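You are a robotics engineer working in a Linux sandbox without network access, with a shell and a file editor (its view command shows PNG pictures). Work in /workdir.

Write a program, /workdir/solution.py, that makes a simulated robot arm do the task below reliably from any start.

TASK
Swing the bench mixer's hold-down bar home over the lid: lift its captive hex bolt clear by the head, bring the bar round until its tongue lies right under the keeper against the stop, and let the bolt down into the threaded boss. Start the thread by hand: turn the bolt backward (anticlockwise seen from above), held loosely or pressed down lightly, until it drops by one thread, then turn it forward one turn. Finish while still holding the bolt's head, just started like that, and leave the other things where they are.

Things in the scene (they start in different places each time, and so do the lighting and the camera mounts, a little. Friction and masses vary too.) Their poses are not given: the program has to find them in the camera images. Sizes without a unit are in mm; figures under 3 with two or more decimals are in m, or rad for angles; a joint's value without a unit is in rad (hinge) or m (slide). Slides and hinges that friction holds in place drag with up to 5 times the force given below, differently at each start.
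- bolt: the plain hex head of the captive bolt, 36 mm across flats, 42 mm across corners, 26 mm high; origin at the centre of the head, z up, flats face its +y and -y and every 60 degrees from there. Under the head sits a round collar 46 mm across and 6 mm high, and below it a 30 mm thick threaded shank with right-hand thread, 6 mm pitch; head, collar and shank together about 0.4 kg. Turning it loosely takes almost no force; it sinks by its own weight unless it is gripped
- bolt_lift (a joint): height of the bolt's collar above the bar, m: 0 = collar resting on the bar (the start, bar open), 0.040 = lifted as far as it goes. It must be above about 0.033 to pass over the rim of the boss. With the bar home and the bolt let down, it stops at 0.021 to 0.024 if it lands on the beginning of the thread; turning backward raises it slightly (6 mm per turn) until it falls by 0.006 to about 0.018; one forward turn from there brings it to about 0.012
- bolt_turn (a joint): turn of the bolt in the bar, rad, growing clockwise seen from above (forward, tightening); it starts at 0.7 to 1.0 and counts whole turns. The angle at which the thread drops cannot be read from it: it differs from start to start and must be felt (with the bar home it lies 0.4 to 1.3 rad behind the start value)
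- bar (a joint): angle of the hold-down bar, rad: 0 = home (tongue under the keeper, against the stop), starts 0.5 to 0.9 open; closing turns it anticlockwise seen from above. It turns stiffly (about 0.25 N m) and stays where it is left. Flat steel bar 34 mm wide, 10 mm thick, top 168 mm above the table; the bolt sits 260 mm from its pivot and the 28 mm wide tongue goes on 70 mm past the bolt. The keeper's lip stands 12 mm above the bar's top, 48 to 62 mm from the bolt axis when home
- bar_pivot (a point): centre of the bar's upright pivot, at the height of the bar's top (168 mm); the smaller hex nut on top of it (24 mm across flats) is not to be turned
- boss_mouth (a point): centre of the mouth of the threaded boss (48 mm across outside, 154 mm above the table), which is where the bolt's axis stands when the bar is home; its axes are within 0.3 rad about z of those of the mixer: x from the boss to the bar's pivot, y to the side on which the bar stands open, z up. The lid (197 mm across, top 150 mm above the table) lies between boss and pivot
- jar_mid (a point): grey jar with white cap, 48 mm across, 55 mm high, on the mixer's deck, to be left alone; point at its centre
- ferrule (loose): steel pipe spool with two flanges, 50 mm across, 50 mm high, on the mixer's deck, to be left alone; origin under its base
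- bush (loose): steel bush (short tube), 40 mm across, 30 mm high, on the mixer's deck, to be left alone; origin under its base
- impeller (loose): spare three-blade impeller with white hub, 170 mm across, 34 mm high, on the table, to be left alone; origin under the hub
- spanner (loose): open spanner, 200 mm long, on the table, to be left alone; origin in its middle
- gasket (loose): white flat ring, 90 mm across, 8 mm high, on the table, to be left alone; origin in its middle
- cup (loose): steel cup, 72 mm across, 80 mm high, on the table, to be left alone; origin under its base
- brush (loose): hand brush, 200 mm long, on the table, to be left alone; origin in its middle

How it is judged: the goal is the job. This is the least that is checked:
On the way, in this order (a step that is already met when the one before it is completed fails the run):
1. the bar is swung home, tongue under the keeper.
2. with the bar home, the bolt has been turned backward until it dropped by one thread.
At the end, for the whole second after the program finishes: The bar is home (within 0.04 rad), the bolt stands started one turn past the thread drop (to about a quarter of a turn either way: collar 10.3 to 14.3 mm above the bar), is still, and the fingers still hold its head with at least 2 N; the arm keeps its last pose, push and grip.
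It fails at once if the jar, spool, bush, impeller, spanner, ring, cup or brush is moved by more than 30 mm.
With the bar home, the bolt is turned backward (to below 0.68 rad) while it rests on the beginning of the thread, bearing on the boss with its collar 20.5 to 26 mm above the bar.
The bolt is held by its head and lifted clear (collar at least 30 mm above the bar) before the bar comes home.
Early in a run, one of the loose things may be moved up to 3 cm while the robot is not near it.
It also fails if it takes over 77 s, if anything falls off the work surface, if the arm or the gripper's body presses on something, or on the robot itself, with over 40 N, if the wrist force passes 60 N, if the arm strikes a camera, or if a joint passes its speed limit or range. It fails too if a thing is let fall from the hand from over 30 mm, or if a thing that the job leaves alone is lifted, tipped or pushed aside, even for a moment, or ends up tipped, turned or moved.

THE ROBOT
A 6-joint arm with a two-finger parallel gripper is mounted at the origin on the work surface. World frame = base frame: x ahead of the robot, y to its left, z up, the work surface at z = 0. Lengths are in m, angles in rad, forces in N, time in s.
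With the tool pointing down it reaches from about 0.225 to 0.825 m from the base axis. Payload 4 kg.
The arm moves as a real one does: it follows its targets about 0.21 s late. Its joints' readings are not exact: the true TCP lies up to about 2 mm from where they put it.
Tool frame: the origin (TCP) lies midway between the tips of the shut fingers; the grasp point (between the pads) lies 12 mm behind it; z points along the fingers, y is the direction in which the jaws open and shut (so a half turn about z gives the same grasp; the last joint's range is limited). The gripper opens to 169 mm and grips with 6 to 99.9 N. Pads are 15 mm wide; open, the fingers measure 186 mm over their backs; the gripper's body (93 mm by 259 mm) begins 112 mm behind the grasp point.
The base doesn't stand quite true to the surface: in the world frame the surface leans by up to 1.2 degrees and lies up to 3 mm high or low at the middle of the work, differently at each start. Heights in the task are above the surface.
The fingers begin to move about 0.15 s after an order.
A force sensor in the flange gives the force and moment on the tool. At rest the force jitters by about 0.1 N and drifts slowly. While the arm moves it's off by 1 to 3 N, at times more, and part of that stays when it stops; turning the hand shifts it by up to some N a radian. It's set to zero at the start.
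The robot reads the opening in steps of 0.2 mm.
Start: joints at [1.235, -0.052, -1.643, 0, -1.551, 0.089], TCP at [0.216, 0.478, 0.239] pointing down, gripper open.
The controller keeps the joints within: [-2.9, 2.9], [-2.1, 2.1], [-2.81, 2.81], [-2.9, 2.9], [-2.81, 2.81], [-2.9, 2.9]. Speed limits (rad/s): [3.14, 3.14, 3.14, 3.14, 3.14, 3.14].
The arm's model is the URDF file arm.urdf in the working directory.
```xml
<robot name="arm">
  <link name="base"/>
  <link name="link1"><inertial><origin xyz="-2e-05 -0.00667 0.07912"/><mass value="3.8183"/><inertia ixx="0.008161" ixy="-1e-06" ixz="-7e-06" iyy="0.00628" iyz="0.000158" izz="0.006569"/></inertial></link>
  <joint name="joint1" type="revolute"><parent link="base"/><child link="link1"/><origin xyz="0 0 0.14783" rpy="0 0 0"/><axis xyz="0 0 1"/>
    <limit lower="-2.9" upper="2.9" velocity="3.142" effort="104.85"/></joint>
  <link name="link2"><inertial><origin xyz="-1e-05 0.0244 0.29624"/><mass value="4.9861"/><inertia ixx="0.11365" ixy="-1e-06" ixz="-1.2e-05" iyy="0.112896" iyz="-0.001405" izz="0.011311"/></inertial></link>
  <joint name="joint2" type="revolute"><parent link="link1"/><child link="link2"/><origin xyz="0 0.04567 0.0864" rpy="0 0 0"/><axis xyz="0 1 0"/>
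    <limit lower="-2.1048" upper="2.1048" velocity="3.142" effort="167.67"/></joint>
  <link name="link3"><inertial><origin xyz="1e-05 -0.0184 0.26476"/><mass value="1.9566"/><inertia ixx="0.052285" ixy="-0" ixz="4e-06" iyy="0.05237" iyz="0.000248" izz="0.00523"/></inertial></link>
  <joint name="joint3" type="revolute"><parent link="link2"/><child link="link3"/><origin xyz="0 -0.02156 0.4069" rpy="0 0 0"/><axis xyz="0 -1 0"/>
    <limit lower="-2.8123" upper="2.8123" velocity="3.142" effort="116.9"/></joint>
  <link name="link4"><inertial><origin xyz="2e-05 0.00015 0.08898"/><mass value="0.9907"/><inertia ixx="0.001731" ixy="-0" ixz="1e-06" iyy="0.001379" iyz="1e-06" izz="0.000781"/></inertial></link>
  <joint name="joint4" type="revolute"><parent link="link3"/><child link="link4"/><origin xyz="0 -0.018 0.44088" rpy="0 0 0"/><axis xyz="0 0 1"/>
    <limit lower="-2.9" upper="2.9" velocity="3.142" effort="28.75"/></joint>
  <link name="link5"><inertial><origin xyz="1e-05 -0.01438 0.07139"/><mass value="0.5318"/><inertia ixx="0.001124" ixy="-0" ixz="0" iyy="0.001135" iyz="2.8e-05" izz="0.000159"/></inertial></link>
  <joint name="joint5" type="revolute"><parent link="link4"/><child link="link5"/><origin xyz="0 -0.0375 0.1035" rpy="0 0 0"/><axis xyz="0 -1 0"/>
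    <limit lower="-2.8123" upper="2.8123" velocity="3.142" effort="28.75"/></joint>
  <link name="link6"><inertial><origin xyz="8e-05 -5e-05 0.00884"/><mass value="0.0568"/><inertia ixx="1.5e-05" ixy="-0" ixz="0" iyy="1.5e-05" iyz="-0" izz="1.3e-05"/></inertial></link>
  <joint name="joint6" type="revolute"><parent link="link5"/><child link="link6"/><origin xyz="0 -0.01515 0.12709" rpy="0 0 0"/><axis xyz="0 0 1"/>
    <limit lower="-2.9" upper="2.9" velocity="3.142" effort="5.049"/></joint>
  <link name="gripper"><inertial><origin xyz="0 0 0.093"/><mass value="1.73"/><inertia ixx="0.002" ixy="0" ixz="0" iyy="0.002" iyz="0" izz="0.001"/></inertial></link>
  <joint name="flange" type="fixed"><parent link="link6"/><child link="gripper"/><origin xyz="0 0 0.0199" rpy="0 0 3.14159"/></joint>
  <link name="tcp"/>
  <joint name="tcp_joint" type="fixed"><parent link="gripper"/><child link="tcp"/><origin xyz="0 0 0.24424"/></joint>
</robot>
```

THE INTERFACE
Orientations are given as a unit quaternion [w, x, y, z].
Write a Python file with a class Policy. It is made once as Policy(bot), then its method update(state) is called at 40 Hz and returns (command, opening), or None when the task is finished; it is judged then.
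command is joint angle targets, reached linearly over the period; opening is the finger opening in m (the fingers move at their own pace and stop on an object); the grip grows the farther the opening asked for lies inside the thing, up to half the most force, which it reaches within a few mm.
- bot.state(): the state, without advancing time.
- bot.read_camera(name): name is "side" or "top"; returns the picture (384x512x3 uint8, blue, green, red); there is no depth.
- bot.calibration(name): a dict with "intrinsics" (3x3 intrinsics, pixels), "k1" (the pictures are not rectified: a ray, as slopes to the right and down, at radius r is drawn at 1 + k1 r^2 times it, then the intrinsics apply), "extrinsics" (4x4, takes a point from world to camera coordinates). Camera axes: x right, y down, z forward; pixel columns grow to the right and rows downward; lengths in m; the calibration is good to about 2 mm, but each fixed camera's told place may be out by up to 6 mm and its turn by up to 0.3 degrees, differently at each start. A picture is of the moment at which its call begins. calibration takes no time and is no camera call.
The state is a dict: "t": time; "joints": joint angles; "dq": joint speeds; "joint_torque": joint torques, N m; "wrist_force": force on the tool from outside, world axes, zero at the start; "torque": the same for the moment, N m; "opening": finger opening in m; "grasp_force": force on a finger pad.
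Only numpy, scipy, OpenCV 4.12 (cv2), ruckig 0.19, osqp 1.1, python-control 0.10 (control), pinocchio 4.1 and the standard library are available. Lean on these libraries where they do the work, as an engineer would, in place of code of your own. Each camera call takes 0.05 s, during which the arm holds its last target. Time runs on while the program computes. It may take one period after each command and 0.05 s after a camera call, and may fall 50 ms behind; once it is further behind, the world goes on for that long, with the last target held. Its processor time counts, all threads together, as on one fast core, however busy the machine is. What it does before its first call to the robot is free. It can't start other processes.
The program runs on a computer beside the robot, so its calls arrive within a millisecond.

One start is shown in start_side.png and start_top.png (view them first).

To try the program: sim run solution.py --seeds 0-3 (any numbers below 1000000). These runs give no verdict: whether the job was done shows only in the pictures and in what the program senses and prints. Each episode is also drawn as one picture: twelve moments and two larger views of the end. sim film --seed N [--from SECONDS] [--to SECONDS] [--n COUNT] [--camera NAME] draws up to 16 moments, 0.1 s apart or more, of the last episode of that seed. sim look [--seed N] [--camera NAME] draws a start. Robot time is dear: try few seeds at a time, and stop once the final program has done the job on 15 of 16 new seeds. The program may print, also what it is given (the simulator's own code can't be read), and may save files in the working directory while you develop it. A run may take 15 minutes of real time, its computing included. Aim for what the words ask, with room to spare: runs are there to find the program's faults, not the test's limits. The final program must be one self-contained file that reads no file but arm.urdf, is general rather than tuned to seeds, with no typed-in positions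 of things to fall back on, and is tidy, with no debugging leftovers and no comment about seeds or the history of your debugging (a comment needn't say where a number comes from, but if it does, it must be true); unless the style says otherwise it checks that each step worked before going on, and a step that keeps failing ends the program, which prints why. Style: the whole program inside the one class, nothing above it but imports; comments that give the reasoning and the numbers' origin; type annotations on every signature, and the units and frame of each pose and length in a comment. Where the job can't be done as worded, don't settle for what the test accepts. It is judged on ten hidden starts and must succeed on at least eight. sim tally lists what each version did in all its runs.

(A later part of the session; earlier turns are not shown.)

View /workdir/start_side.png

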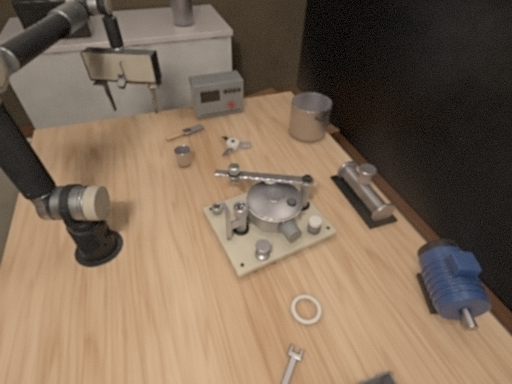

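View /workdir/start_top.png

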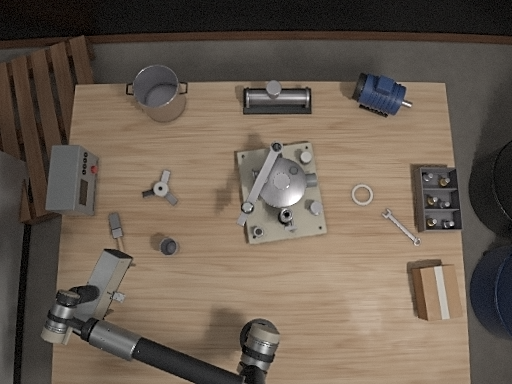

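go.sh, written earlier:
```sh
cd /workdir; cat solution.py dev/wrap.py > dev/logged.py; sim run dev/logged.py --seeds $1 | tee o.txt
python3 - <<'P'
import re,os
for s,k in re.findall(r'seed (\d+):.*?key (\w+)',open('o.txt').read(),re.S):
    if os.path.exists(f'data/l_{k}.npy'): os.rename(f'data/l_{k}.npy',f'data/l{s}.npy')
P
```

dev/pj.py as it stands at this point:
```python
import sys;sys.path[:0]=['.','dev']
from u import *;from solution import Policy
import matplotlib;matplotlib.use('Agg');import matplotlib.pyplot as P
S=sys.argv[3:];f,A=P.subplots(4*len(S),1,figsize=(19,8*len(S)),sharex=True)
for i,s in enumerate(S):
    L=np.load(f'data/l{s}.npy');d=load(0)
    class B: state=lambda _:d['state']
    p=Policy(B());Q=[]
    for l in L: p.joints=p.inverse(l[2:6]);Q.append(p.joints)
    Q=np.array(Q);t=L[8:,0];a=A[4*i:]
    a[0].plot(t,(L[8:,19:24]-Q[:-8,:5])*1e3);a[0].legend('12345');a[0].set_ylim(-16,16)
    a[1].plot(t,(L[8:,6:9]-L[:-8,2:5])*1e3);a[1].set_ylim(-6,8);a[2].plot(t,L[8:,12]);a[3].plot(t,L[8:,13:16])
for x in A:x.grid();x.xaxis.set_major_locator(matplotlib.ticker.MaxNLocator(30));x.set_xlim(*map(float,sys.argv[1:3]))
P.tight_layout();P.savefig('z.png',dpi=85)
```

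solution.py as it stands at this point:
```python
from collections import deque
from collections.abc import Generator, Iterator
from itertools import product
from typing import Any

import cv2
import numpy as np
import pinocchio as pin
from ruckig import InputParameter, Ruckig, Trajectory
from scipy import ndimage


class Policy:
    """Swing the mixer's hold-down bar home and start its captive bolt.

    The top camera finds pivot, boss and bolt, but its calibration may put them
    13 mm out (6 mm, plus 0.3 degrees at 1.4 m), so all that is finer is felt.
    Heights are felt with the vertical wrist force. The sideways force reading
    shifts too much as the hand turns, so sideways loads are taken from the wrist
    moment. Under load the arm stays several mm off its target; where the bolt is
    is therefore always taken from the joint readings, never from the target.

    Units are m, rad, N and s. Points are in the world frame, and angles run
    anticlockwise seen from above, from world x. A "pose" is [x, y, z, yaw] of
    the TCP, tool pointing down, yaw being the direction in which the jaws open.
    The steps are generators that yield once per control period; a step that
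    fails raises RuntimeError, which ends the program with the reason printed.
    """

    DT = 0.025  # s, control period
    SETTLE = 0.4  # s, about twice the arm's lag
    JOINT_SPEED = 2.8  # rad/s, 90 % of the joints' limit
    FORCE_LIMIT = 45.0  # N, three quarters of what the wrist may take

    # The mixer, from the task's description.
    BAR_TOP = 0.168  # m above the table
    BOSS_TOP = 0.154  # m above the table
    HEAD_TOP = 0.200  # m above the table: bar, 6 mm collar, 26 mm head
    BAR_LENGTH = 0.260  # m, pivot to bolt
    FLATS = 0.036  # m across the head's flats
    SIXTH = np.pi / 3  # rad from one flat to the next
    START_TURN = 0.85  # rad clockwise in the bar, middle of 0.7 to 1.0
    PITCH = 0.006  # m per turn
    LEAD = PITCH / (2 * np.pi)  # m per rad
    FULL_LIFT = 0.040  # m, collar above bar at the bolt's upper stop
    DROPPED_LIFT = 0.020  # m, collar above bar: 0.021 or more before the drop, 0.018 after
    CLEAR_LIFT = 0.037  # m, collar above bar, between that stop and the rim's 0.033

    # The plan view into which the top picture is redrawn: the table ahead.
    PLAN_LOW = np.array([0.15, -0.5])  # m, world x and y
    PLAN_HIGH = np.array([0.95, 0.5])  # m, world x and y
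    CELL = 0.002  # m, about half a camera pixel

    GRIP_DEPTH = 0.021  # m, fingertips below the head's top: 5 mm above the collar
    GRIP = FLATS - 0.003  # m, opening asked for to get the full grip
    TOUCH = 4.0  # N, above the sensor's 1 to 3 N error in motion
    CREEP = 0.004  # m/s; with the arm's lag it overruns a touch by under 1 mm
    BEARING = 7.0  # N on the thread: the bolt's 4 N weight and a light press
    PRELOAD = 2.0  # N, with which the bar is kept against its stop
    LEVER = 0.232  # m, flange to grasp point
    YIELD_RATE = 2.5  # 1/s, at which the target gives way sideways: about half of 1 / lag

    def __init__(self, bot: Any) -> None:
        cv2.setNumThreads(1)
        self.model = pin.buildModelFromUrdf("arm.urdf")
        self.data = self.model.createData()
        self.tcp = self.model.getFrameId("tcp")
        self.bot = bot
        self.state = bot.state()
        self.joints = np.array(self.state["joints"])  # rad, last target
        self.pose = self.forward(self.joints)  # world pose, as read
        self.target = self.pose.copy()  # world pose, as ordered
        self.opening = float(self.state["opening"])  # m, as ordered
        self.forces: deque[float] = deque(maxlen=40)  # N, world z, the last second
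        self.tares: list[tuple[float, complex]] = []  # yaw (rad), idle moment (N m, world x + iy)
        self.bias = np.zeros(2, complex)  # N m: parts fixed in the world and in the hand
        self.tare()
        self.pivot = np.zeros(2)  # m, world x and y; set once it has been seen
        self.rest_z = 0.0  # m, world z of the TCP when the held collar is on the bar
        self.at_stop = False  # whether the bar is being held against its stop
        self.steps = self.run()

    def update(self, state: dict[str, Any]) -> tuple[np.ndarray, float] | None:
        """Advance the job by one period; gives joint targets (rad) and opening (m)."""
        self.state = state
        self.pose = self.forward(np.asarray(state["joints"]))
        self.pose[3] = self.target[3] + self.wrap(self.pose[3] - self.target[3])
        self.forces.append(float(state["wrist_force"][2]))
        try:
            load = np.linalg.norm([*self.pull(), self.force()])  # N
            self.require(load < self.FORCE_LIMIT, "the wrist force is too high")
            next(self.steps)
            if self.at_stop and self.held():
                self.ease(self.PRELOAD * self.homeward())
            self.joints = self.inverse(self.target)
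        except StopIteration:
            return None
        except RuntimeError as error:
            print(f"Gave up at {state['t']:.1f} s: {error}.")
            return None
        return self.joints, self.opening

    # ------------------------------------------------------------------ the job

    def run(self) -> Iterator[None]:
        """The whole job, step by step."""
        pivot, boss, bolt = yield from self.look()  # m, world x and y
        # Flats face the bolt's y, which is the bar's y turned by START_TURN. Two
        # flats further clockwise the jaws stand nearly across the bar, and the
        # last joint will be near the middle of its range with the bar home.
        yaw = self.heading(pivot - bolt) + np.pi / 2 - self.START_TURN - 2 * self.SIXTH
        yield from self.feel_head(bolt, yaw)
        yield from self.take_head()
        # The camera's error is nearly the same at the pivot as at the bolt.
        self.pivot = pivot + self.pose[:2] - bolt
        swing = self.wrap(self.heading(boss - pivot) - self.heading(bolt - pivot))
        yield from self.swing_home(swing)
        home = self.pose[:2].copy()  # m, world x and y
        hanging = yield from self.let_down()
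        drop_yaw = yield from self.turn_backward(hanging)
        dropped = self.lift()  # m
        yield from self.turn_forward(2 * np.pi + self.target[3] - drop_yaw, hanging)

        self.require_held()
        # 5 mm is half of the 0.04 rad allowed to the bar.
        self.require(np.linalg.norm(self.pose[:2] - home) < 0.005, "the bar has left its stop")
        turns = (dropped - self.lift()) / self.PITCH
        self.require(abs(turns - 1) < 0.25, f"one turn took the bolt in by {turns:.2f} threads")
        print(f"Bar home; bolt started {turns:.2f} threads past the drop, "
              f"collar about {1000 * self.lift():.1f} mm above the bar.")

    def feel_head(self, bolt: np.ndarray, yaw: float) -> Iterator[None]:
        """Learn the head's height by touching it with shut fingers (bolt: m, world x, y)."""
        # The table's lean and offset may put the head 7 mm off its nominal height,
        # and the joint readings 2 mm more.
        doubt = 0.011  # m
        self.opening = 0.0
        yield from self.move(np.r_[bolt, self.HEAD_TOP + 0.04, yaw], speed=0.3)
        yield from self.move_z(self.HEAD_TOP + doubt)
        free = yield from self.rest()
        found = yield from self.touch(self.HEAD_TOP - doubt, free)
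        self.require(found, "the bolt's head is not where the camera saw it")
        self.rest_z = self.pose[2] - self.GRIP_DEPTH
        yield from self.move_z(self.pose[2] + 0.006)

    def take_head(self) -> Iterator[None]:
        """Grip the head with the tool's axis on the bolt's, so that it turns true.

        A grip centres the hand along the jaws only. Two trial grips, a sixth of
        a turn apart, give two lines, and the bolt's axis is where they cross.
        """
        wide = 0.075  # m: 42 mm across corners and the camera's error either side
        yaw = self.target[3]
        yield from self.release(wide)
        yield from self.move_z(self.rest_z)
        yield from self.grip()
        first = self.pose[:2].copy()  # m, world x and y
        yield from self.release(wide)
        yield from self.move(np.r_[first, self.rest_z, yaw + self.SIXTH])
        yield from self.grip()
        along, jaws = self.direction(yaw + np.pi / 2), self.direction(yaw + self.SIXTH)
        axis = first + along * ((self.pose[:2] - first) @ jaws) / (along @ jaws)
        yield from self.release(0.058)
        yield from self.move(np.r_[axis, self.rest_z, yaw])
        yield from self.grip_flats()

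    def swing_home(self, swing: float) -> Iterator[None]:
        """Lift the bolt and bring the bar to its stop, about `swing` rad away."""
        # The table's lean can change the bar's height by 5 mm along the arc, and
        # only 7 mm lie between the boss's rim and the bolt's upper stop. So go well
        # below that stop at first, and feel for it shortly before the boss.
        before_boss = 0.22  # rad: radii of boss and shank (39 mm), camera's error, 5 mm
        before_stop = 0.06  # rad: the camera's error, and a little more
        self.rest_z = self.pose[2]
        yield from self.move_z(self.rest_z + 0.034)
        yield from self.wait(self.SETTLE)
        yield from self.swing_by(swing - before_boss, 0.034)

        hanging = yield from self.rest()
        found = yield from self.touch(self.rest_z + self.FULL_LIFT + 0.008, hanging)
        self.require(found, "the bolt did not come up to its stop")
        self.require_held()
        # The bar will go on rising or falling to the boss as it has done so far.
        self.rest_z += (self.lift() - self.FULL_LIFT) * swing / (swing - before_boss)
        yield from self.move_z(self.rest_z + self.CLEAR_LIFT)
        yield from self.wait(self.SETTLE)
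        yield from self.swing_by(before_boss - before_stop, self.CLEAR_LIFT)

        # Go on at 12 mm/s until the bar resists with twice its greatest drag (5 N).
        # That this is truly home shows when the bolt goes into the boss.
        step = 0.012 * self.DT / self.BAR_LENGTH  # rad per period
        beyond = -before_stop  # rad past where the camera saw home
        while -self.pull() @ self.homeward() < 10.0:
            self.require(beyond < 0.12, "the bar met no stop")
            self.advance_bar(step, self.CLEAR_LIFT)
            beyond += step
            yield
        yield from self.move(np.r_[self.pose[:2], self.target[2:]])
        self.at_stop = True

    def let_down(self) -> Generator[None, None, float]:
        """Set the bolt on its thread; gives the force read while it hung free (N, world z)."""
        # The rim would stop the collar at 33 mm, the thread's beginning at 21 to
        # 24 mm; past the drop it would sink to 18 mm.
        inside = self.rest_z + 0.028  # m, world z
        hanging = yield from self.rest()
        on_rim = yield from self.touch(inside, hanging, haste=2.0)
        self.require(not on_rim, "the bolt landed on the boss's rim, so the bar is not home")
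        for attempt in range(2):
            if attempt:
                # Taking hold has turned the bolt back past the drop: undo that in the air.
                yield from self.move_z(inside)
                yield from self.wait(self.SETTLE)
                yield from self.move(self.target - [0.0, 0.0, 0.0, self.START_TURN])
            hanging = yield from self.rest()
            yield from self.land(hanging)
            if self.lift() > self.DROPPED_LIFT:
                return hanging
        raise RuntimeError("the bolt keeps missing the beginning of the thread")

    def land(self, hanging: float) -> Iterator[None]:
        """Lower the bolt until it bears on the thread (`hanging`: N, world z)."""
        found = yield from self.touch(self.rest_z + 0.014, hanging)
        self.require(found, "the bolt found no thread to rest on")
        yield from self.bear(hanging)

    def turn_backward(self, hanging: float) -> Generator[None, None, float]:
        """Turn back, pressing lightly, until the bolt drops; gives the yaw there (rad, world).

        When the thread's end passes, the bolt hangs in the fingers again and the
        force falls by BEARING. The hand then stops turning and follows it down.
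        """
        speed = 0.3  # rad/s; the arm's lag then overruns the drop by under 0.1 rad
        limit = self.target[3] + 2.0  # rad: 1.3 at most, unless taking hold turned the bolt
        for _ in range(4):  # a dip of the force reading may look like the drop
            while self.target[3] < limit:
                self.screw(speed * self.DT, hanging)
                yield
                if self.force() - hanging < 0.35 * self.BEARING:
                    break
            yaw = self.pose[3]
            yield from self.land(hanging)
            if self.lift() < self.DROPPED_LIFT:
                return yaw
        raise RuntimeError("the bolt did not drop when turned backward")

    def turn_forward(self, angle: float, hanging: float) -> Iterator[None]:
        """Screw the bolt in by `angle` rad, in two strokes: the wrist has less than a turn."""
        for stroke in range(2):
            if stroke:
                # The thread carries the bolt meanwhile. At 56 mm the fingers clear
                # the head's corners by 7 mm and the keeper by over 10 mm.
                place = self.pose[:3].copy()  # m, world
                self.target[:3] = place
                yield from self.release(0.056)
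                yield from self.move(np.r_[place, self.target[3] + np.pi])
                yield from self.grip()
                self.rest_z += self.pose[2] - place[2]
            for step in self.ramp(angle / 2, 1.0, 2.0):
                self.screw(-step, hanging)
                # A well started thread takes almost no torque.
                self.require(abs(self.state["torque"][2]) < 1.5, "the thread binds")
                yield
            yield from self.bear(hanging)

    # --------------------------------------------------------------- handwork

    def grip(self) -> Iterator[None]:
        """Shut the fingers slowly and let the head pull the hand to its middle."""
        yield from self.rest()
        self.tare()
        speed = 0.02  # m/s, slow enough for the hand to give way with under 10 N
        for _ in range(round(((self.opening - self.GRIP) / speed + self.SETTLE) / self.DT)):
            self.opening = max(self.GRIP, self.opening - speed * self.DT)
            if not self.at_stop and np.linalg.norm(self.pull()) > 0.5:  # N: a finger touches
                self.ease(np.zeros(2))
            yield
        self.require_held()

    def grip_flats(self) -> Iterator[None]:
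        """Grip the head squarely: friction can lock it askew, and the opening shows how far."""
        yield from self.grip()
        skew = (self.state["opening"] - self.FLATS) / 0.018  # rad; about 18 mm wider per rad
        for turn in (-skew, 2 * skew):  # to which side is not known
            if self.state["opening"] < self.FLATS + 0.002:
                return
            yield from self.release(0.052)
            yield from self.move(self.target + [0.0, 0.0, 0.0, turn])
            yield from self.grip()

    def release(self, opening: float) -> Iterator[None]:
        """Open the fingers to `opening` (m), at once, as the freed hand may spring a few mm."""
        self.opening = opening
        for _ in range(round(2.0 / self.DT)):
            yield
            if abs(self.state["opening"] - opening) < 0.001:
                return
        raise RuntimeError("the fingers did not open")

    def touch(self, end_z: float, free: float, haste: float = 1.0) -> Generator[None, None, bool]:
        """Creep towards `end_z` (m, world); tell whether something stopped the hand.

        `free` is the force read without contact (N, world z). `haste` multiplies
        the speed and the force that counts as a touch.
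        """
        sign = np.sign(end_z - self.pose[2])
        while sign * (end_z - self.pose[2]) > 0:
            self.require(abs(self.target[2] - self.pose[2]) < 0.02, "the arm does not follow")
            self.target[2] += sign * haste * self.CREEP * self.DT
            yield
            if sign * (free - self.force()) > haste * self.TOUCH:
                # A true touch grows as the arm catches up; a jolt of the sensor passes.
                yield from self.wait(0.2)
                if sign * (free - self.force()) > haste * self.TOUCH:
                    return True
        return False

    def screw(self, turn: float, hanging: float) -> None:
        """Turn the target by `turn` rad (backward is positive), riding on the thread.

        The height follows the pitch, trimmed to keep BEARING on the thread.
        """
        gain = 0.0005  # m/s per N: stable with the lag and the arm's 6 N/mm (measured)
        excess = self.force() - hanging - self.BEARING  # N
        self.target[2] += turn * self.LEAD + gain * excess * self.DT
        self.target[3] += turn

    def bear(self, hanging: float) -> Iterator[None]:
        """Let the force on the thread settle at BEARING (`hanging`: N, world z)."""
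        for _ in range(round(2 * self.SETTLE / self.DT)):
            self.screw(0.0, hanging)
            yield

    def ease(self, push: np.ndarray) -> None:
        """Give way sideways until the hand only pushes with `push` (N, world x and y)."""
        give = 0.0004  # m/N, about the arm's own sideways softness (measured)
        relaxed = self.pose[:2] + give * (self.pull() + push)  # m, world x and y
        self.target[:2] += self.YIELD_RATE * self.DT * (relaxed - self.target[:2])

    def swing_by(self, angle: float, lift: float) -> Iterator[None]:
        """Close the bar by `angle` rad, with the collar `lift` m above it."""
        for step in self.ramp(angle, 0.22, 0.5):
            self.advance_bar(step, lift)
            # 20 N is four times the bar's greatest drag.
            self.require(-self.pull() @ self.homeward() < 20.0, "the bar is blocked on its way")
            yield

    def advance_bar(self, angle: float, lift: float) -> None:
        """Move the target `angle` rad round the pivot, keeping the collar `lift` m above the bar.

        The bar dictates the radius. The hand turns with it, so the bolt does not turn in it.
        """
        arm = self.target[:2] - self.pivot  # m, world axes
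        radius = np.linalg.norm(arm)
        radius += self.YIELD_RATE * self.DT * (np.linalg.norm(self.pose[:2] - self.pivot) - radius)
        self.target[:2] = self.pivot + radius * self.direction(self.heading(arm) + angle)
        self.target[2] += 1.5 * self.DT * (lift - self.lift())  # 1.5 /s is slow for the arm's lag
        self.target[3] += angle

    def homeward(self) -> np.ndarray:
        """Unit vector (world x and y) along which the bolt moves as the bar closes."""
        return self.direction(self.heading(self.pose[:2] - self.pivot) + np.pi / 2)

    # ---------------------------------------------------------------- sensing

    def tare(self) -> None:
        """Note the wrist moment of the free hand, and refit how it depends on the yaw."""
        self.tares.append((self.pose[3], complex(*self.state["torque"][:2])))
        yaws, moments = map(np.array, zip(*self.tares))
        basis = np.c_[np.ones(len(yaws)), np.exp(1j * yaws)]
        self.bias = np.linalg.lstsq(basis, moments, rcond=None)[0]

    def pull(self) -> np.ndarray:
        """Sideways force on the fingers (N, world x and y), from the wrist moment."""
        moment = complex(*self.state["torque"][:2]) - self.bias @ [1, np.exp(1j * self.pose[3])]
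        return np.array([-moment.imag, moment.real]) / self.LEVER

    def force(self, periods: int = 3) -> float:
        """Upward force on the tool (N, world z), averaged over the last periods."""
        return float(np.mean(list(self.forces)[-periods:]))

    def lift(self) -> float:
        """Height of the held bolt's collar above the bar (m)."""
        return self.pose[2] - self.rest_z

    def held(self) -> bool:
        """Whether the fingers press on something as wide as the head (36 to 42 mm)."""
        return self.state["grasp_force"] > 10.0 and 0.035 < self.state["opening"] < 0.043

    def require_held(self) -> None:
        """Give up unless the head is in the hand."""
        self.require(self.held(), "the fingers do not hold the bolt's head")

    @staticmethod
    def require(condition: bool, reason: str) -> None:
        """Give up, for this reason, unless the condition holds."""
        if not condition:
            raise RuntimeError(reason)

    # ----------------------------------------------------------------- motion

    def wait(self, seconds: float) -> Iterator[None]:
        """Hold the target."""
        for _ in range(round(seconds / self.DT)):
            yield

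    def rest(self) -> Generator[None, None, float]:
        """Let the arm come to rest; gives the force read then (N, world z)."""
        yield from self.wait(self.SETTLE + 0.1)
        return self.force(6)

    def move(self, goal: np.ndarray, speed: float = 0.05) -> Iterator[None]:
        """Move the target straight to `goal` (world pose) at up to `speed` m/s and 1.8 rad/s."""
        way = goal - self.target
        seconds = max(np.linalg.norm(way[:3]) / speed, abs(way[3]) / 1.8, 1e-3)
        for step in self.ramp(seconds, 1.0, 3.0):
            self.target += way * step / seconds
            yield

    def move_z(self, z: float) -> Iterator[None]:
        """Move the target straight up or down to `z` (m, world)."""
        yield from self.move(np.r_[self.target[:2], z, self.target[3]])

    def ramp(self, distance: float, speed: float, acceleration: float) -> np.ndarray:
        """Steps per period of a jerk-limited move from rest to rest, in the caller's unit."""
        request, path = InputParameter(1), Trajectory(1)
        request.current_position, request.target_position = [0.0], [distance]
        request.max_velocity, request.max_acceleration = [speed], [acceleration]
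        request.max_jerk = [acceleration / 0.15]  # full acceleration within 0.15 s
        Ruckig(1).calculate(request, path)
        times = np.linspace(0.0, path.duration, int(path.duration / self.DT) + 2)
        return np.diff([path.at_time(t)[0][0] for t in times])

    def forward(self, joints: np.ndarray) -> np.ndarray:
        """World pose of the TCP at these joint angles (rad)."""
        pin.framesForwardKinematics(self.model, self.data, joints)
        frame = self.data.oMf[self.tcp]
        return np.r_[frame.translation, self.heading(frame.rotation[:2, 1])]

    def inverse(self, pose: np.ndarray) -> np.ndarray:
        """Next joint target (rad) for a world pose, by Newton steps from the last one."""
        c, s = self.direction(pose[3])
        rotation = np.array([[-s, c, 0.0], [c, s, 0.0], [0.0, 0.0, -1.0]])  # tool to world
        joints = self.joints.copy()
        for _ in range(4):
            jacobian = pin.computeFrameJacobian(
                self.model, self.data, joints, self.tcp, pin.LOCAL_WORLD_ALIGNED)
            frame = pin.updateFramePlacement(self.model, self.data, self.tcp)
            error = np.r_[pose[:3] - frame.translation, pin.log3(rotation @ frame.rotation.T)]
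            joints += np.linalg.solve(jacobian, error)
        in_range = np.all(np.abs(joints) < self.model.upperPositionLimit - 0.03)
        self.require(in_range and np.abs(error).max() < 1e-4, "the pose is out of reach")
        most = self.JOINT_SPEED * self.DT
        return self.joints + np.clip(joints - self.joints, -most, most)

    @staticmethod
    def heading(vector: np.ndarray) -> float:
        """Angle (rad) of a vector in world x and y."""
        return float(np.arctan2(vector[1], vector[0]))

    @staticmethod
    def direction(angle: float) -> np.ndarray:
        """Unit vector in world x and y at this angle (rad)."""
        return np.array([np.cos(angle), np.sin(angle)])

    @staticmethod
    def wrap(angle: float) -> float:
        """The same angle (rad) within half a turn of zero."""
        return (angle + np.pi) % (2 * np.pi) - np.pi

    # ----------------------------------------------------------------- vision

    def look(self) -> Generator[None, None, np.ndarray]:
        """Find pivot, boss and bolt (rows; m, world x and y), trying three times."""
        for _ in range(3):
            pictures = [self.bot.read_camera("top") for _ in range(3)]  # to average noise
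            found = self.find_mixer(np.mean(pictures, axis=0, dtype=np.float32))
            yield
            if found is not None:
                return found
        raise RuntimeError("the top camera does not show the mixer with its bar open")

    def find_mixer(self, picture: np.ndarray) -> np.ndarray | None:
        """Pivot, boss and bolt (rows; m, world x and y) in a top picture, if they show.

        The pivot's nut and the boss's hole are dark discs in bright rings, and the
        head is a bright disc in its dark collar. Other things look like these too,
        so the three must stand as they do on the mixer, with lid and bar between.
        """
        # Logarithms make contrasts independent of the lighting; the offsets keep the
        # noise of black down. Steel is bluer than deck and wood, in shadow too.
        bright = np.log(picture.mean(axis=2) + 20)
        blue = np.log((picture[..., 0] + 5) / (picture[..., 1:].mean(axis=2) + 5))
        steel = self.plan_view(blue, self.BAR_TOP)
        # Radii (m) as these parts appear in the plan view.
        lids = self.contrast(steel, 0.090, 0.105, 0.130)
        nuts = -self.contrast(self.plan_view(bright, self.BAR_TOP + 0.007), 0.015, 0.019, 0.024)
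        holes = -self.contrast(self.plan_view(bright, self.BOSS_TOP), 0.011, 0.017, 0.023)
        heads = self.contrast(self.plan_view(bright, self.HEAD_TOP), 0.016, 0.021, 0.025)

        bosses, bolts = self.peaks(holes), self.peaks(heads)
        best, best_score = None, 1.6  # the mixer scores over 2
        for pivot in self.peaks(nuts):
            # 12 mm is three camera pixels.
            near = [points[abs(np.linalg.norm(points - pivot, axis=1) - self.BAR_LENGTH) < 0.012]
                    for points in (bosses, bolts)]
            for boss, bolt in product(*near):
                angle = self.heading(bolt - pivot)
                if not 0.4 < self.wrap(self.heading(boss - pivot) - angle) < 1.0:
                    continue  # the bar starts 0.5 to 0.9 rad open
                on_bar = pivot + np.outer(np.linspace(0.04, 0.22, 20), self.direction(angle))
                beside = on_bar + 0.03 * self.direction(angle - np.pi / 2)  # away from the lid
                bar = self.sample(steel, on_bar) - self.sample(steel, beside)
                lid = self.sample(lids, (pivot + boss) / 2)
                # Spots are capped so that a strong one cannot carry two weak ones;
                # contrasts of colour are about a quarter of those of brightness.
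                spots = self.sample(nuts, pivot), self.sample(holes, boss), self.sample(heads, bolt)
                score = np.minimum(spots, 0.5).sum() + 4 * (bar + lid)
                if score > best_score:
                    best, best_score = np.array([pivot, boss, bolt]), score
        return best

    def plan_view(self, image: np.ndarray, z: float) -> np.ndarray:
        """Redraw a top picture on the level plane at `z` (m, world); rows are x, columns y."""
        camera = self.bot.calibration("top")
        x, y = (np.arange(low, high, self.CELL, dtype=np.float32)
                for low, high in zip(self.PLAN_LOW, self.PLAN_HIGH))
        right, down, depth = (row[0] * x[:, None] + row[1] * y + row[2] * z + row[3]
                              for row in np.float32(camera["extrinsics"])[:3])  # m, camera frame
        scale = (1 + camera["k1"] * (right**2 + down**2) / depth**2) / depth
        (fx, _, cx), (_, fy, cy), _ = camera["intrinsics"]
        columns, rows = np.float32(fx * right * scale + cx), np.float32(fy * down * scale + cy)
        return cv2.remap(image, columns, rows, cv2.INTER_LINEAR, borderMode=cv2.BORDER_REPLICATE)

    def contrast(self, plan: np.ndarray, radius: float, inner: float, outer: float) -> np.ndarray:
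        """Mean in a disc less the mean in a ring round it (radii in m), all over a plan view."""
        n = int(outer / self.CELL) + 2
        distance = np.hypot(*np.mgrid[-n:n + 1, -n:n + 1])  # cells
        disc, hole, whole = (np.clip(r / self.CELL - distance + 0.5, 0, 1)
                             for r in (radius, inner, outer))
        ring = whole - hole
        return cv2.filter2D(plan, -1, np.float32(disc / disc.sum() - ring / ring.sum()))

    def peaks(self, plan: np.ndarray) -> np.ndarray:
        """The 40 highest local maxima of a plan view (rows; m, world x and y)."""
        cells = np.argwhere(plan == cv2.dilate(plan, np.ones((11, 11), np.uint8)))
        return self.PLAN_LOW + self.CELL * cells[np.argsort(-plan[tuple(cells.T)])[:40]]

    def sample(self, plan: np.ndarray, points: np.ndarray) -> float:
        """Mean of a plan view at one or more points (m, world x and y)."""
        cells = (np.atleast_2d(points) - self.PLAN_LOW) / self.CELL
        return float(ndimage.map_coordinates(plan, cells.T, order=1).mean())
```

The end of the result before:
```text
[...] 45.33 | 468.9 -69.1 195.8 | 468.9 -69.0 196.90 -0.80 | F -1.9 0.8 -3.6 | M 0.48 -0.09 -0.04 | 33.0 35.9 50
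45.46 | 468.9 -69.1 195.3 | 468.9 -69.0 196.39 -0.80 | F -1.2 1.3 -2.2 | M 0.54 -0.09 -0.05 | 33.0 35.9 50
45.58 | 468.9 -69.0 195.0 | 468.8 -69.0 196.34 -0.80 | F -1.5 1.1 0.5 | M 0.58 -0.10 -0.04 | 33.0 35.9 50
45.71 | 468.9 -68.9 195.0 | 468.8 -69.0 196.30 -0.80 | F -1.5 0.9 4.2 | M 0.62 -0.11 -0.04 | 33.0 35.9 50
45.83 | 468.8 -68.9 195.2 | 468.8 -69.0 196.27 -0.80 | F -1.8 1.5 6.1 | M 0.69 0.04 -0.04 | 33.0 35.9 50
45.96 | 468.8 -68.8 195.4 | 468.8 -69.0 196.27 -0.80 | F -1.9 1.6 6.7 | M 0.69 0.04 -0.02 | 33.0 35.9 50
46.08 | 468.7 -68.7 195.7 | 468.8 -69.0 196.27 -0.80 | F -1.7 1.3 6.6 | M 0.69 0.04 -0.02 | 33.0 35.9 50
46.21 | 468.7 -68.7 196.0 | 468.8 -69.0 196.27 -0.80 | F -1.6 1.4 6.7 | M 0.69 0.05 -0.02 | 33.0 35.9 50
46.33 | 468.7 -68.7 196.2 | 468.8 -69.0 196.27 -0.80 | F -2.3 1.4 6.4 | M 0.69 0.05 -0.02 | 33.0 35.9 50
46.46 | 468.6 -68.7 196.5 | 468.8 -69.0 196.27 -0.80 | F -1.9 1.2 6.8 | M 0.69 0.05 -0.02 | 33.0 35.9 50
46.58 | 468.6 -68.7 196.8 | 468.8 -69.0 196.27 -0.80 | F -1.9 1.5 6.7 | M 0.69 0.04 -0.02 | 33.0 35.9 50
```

```bash
cd /workdir; cat dev/edh.py - > dev/ed3.py <<'E'
rep("    BEARING = 7.0  # N on the thread: the bolt's 4 N weight and a light press","    BEARING = 10.0  # N on the thread: the bolt's 4 N weight and a light press")
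rep("gain = 0.0005  # m/s per N: stable with the lag and the arm's 6 N/mm (measured)","gain = 0.0003  # m/s per N: calm with the lag and the arm's 6 to 12 N/mm (measured)")
rep("0.35 * self.BEARING","0.3 * self.BEARING")
rep("the arm's lag then overruns the drop by under 0.1 rad","the hand then overruns the drop by only about 0.2 rad")
between("        give = 0.0004","        self.target[:2] += self.YIELD_RATE * self.DT * (relaxed","        relaxed = self.pose[:2] + self.SOFTNESS * (self.pull() + push)  # m, world x and y\n")
rep("    YIELD_RATE =","    SOFTNESS = 0.0004  # m/N, about how far the arm itself yields sideways (measured)\n    YIELD_RATE =")
rep("        radius += self.YIELD_RATE * self.DT * (np.linalg.norm(self.pose[:2] - self.pivot) - radius)","        relaxed = self.pose[:2] + self.SOFTNESS * self.pull()  # m, world x and y\n        radius += self.YIELD_RATE * self.DT * (np.linalg.norm(relaxed - self.pivot) - radius)")
rep("deque(maxlen=40)  # N, world z, the last second","deque(maxlen=6)  # N, world z, the latest readings")
open('solution.py','w').write(s)
E
python3 dev/ed3.py; bash dev/go.sh 2-3 | grep -v grip; bash dev/go.sh 9-10 ; cat > dev/pf.py <<'E'
import sys,numpy as np,matplotlib;matplotlib.use('Agg');import matplotlib.pyplot as P
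S=sys.argv[1:];f,A=P.subplots(len(S),1,figsize=(19,3.3*len(S)),sharex=True)
for a,s in zip(A,S):
    L=np.load(f'data/l{s}.npy');t=L[:,0];a.plot(t,L[:,12],'g',t,L[:,13]/.232,'r',t,-L[:,14]/.232,'b',t,(L[:,8]-L[-1,8])*1e3,'k',t,L[:,9]*3,'m');a.set_ylim(-20,32);a.grid();a.set_ylabel(s)
P.tight_layout();P.savefig('z.png',dpi=85)
E
python3 dev/pf.py 2 3 9 10
```

View /workdir/z.png

```text
seed 2: ran (57.03 s, 0.06 s of it while the program computed)
  peaks (forces smoothed over 0.04 s; joint_speed as a share of its limit): {'wrist_N': 18.4, 'joint_speed': 0.57}
  printed:
    key 1c693d
      0.2 look            xyz [215.5 479.3 238.3] yaw -0.43 q6 0.09 lift 238.3 op 169.2 Fz -0.1 [[0.73, -0.124], [0.476, -0.066], [0.6, 0.106]]
      7.5 feel_head       xyz [599.  105.8 203.8] yaw -2.43 q6 1.11 lift 22.8 op 0.4 Fz -0.4 
     31.9 swing_home      xyz [468.6 -69.5 215.6] yaw -1.58 q6 -0.05 lift 37.1 op 35.9 Fz -4.9 
     36.4 land            xyz [468.7 -69.2 201.4] yaw -1.57 q6 -0.05 lift 22.9 op 35.9 Fz 6.8 
     41.8 land            xyz [468.8 -69.  196.2] yaw -0.84 q6 -0.78 lift 17.7 op 35.9 Fz 5.7 
     41.8 turn_backward   xyz [468.8 -69.  196.2] yaw -0.84 q6 -0.78 lift 17.7 op 35.9 Fz 5.7 -0.897
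     55.7 turn_forward    xyz [468.7 -68.6 190.2] yaw -4.04 q6 2.42 lift 11.6 op 35.9 Fz 7.9 
    Bar home; bolt started 1.01 threads past the drop, collar about 11.6 mm above the bar.
seed 3: ran (57.33 s, 0.05 s of it while the program computed)
  peaks (forces smoothed over 0.04 s; joint_speed as a share of its limit): {'wrist_N': 16.42, 'joint_speed': 0.57}
  printed:
    key 0f49b5
      0.2 look            xyz [215.2 479.4 238.3] yaw -0.43 q6 0.09 lift 238.3 op 169.2 Fz -0.1 [[0.712, -0.104], [0.454, -0.112], [0.528, 0.082]]
      8.2 feel_head       xyz [527.   81.8 200.3] yaw -2.16 q6 0.83 lift 22.9 op 0.4 Fz -1.4 
     32.4 swing_home      xyz [ 451.9 -109.6  211.5] yaw -1.33 q6 -0.39 lift 36.9 op 35.9 Fz -5.6 
     36.6 land            xyz [ 452.2 -109.4  198.2] yaw -1.32 q6 -0.38 lift 23.6 op 35.9 Fz 7.0 
     42.1 land            xyz [ 452.6 -109.3  193.1] yaw -0.56 q6 -1.15 lift 18.5 op 35.9 Fz 5.6 
     42.1 turn_backward   xyz [ 452.6 -109.3  193.1] yaw -0.56 q6 -1.15 lift 18.5 op 35.9 Fz 5.6 -0.618
     56.0 turn_forward    xyz [ 452.7 -109.1  187. ] yaw -3.76 q6 2.05 lift 12.4 op 35.9 Fz 5.5 
    Bar home; bolt started 1.02 threads past the drop, collar about 12.4 mm above the bar.
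seed 2 drawn, picture: /workdir/pics/film_31_2.png
seed 3 drawn, picture: /workdir/pics/film_31_3.png
2 run
seed 9: ran (59.08 s)
  peaks (forces smoothed over 0.04 s; joint_speed as a share of its limit): {'wrist_N': 14.78, 'joint_speed': 0.57}
  printed:
    key ebddf0
      0.2 look            xyz [213.9 477.7 237.2] yaw -0.42 q6 0.09 lift 237.2 op 169.2 Fz -0.0 [[0.77, -0.074], [0.512, -0.108], [0.542, 0.054]]
      7.8 feel_head       xyz [540.8  53.8 202.2] yaw -1.89 q6 0.50 lift 22.9 op 0.4 Fz -1.2 
     12.4 grip            xyz [541.9  51.8 179.2] yaw -1.89 q6 0.49 lift -0.2 op 35.9 Fz 3.4 
     16.9 grip            xyz [540.1  54.8 179.3] yaw -0.84 q6 -0.55 lift 0.0 op 35.9 Fz -1.9 
     20.5 grip            xyz [538.2  53.1 179.4] yaw -1.89 q6 0.50 lift 0.0 op 35.9 Fz -0.2 
     32.0 swing_home      xyz [ 507.4 -110.9  217.6] yaw -1.23 q6 -0.48 lift 36.1 op 35.9 Fz -5.3 
     36.7 land            xyz [ 507.1 -110.9  203.7] yaw -1.22 q6 -0.48 lift 22.2 op 35.9 Fz 7.4 
     43.9 land            xyz [ 506.7 -110.9  198.7] yaw 0.02 q6 -1.71 lift 17.2 op 35.9 Fz 7.1 
     43.9 turn_backward   xyz [ 506.7 -110.9  198.7] yaw 0.02 q6 -1.71 lift 17.2 op 35.9 Fz 7.1 -0.044
     53.1 grip            xyz [ 507.1 -111.3  196.1] yaw -0.01 q6 -1.68 lift 14.6 op 35.9 Fz -1.5 
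     57.8 turn_forward    xyz [ 506.6 -110.9  192.7] yaw -3.18 q6 1.49 lift 11.2 op 35.9 Fz 6.3 
    Bar home; bolt started 1.01 threads past the drop, collar about 11.2 mm above the bar.
seed 10: ran (59.5 s, 0.05 s of it while the program computed)
  peaks (forces smoothed over 0.04 s; joint_speed as a share of its limit): {'wrist_N': 12.17, 'joint_speed': 0.57}
  printed:
    key ceb6d9
      0.2 look            xyz [214.3 478.9 237.2] yaw -0.42 q6 0.09 lift 237.2 op 169.2 Fz 0.1 [[0.766, -0.132], [0.51, -0.084], [0.626, 0.088]]
      7.5 feel_head       xyz [625.1  87.8 204.5] yaw -2.38 q6 1.02 lift 23.0 op 0.4 Fz 0.5 
     12.1 grip            xyz [626.9  88.8 180.7] yaw -2.38 q6 1.02 lift -0.8 op 36.3 Fz -0.4 
     16.6 grip            xyz [627.4  87.6 181.5] yaw -1.33 q6 -0.03 lift 0.0 op 36.3 Fz -1.6 
     20.1 grip            xyz [627.9  87.6 181.5] yaw -2.38 q6 1.02 lift -0.0 op 36.3 Fz -0.2 
     32.3 swing_home      xyz [513.2 -86.1 219. ] yaw -1.54 q6 -0.11 lift 36.9 op 36.3 Fz -4.6 
     37.0 land            xyz [513.1 -85.9 204.3] yaw -1.54 q6 -0.11 lift 22.2 op 36.3 Fz 8.3 
     44.3 land            xyz [512.8 -85.8 199.5] yaw -0.28 q6 -1.37 lift 17.3 op 36.3 Fz 7.6 
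     44.3 turn_backward   xyz [512.8 -85.8 199.5] yaw -0.28 q6 -1.37 lift 17.3 op 36.3 Fz 7.6 -0.338
     53.6 grip            xyz [513.  -86.1 196.8] yaw -0.31 q6 -1.34 lift 14.6 op 36.1 Fz 1.0 
     58.2 turn_forward    xyz [512.5 -85.7 193.4] yaw -3.48 q6 1.83 lift 11.2 op 36.1 Fz 7.0 
    Bar home; bolt started 1.02 threads past the drop, collar about 11.2 mm above the bar.
seed 9 drawn, picture: /workdir/pics/film_33_9.png
seed 10 drawn, picture: /workdir/pics/film_33_10.png
2 run
```

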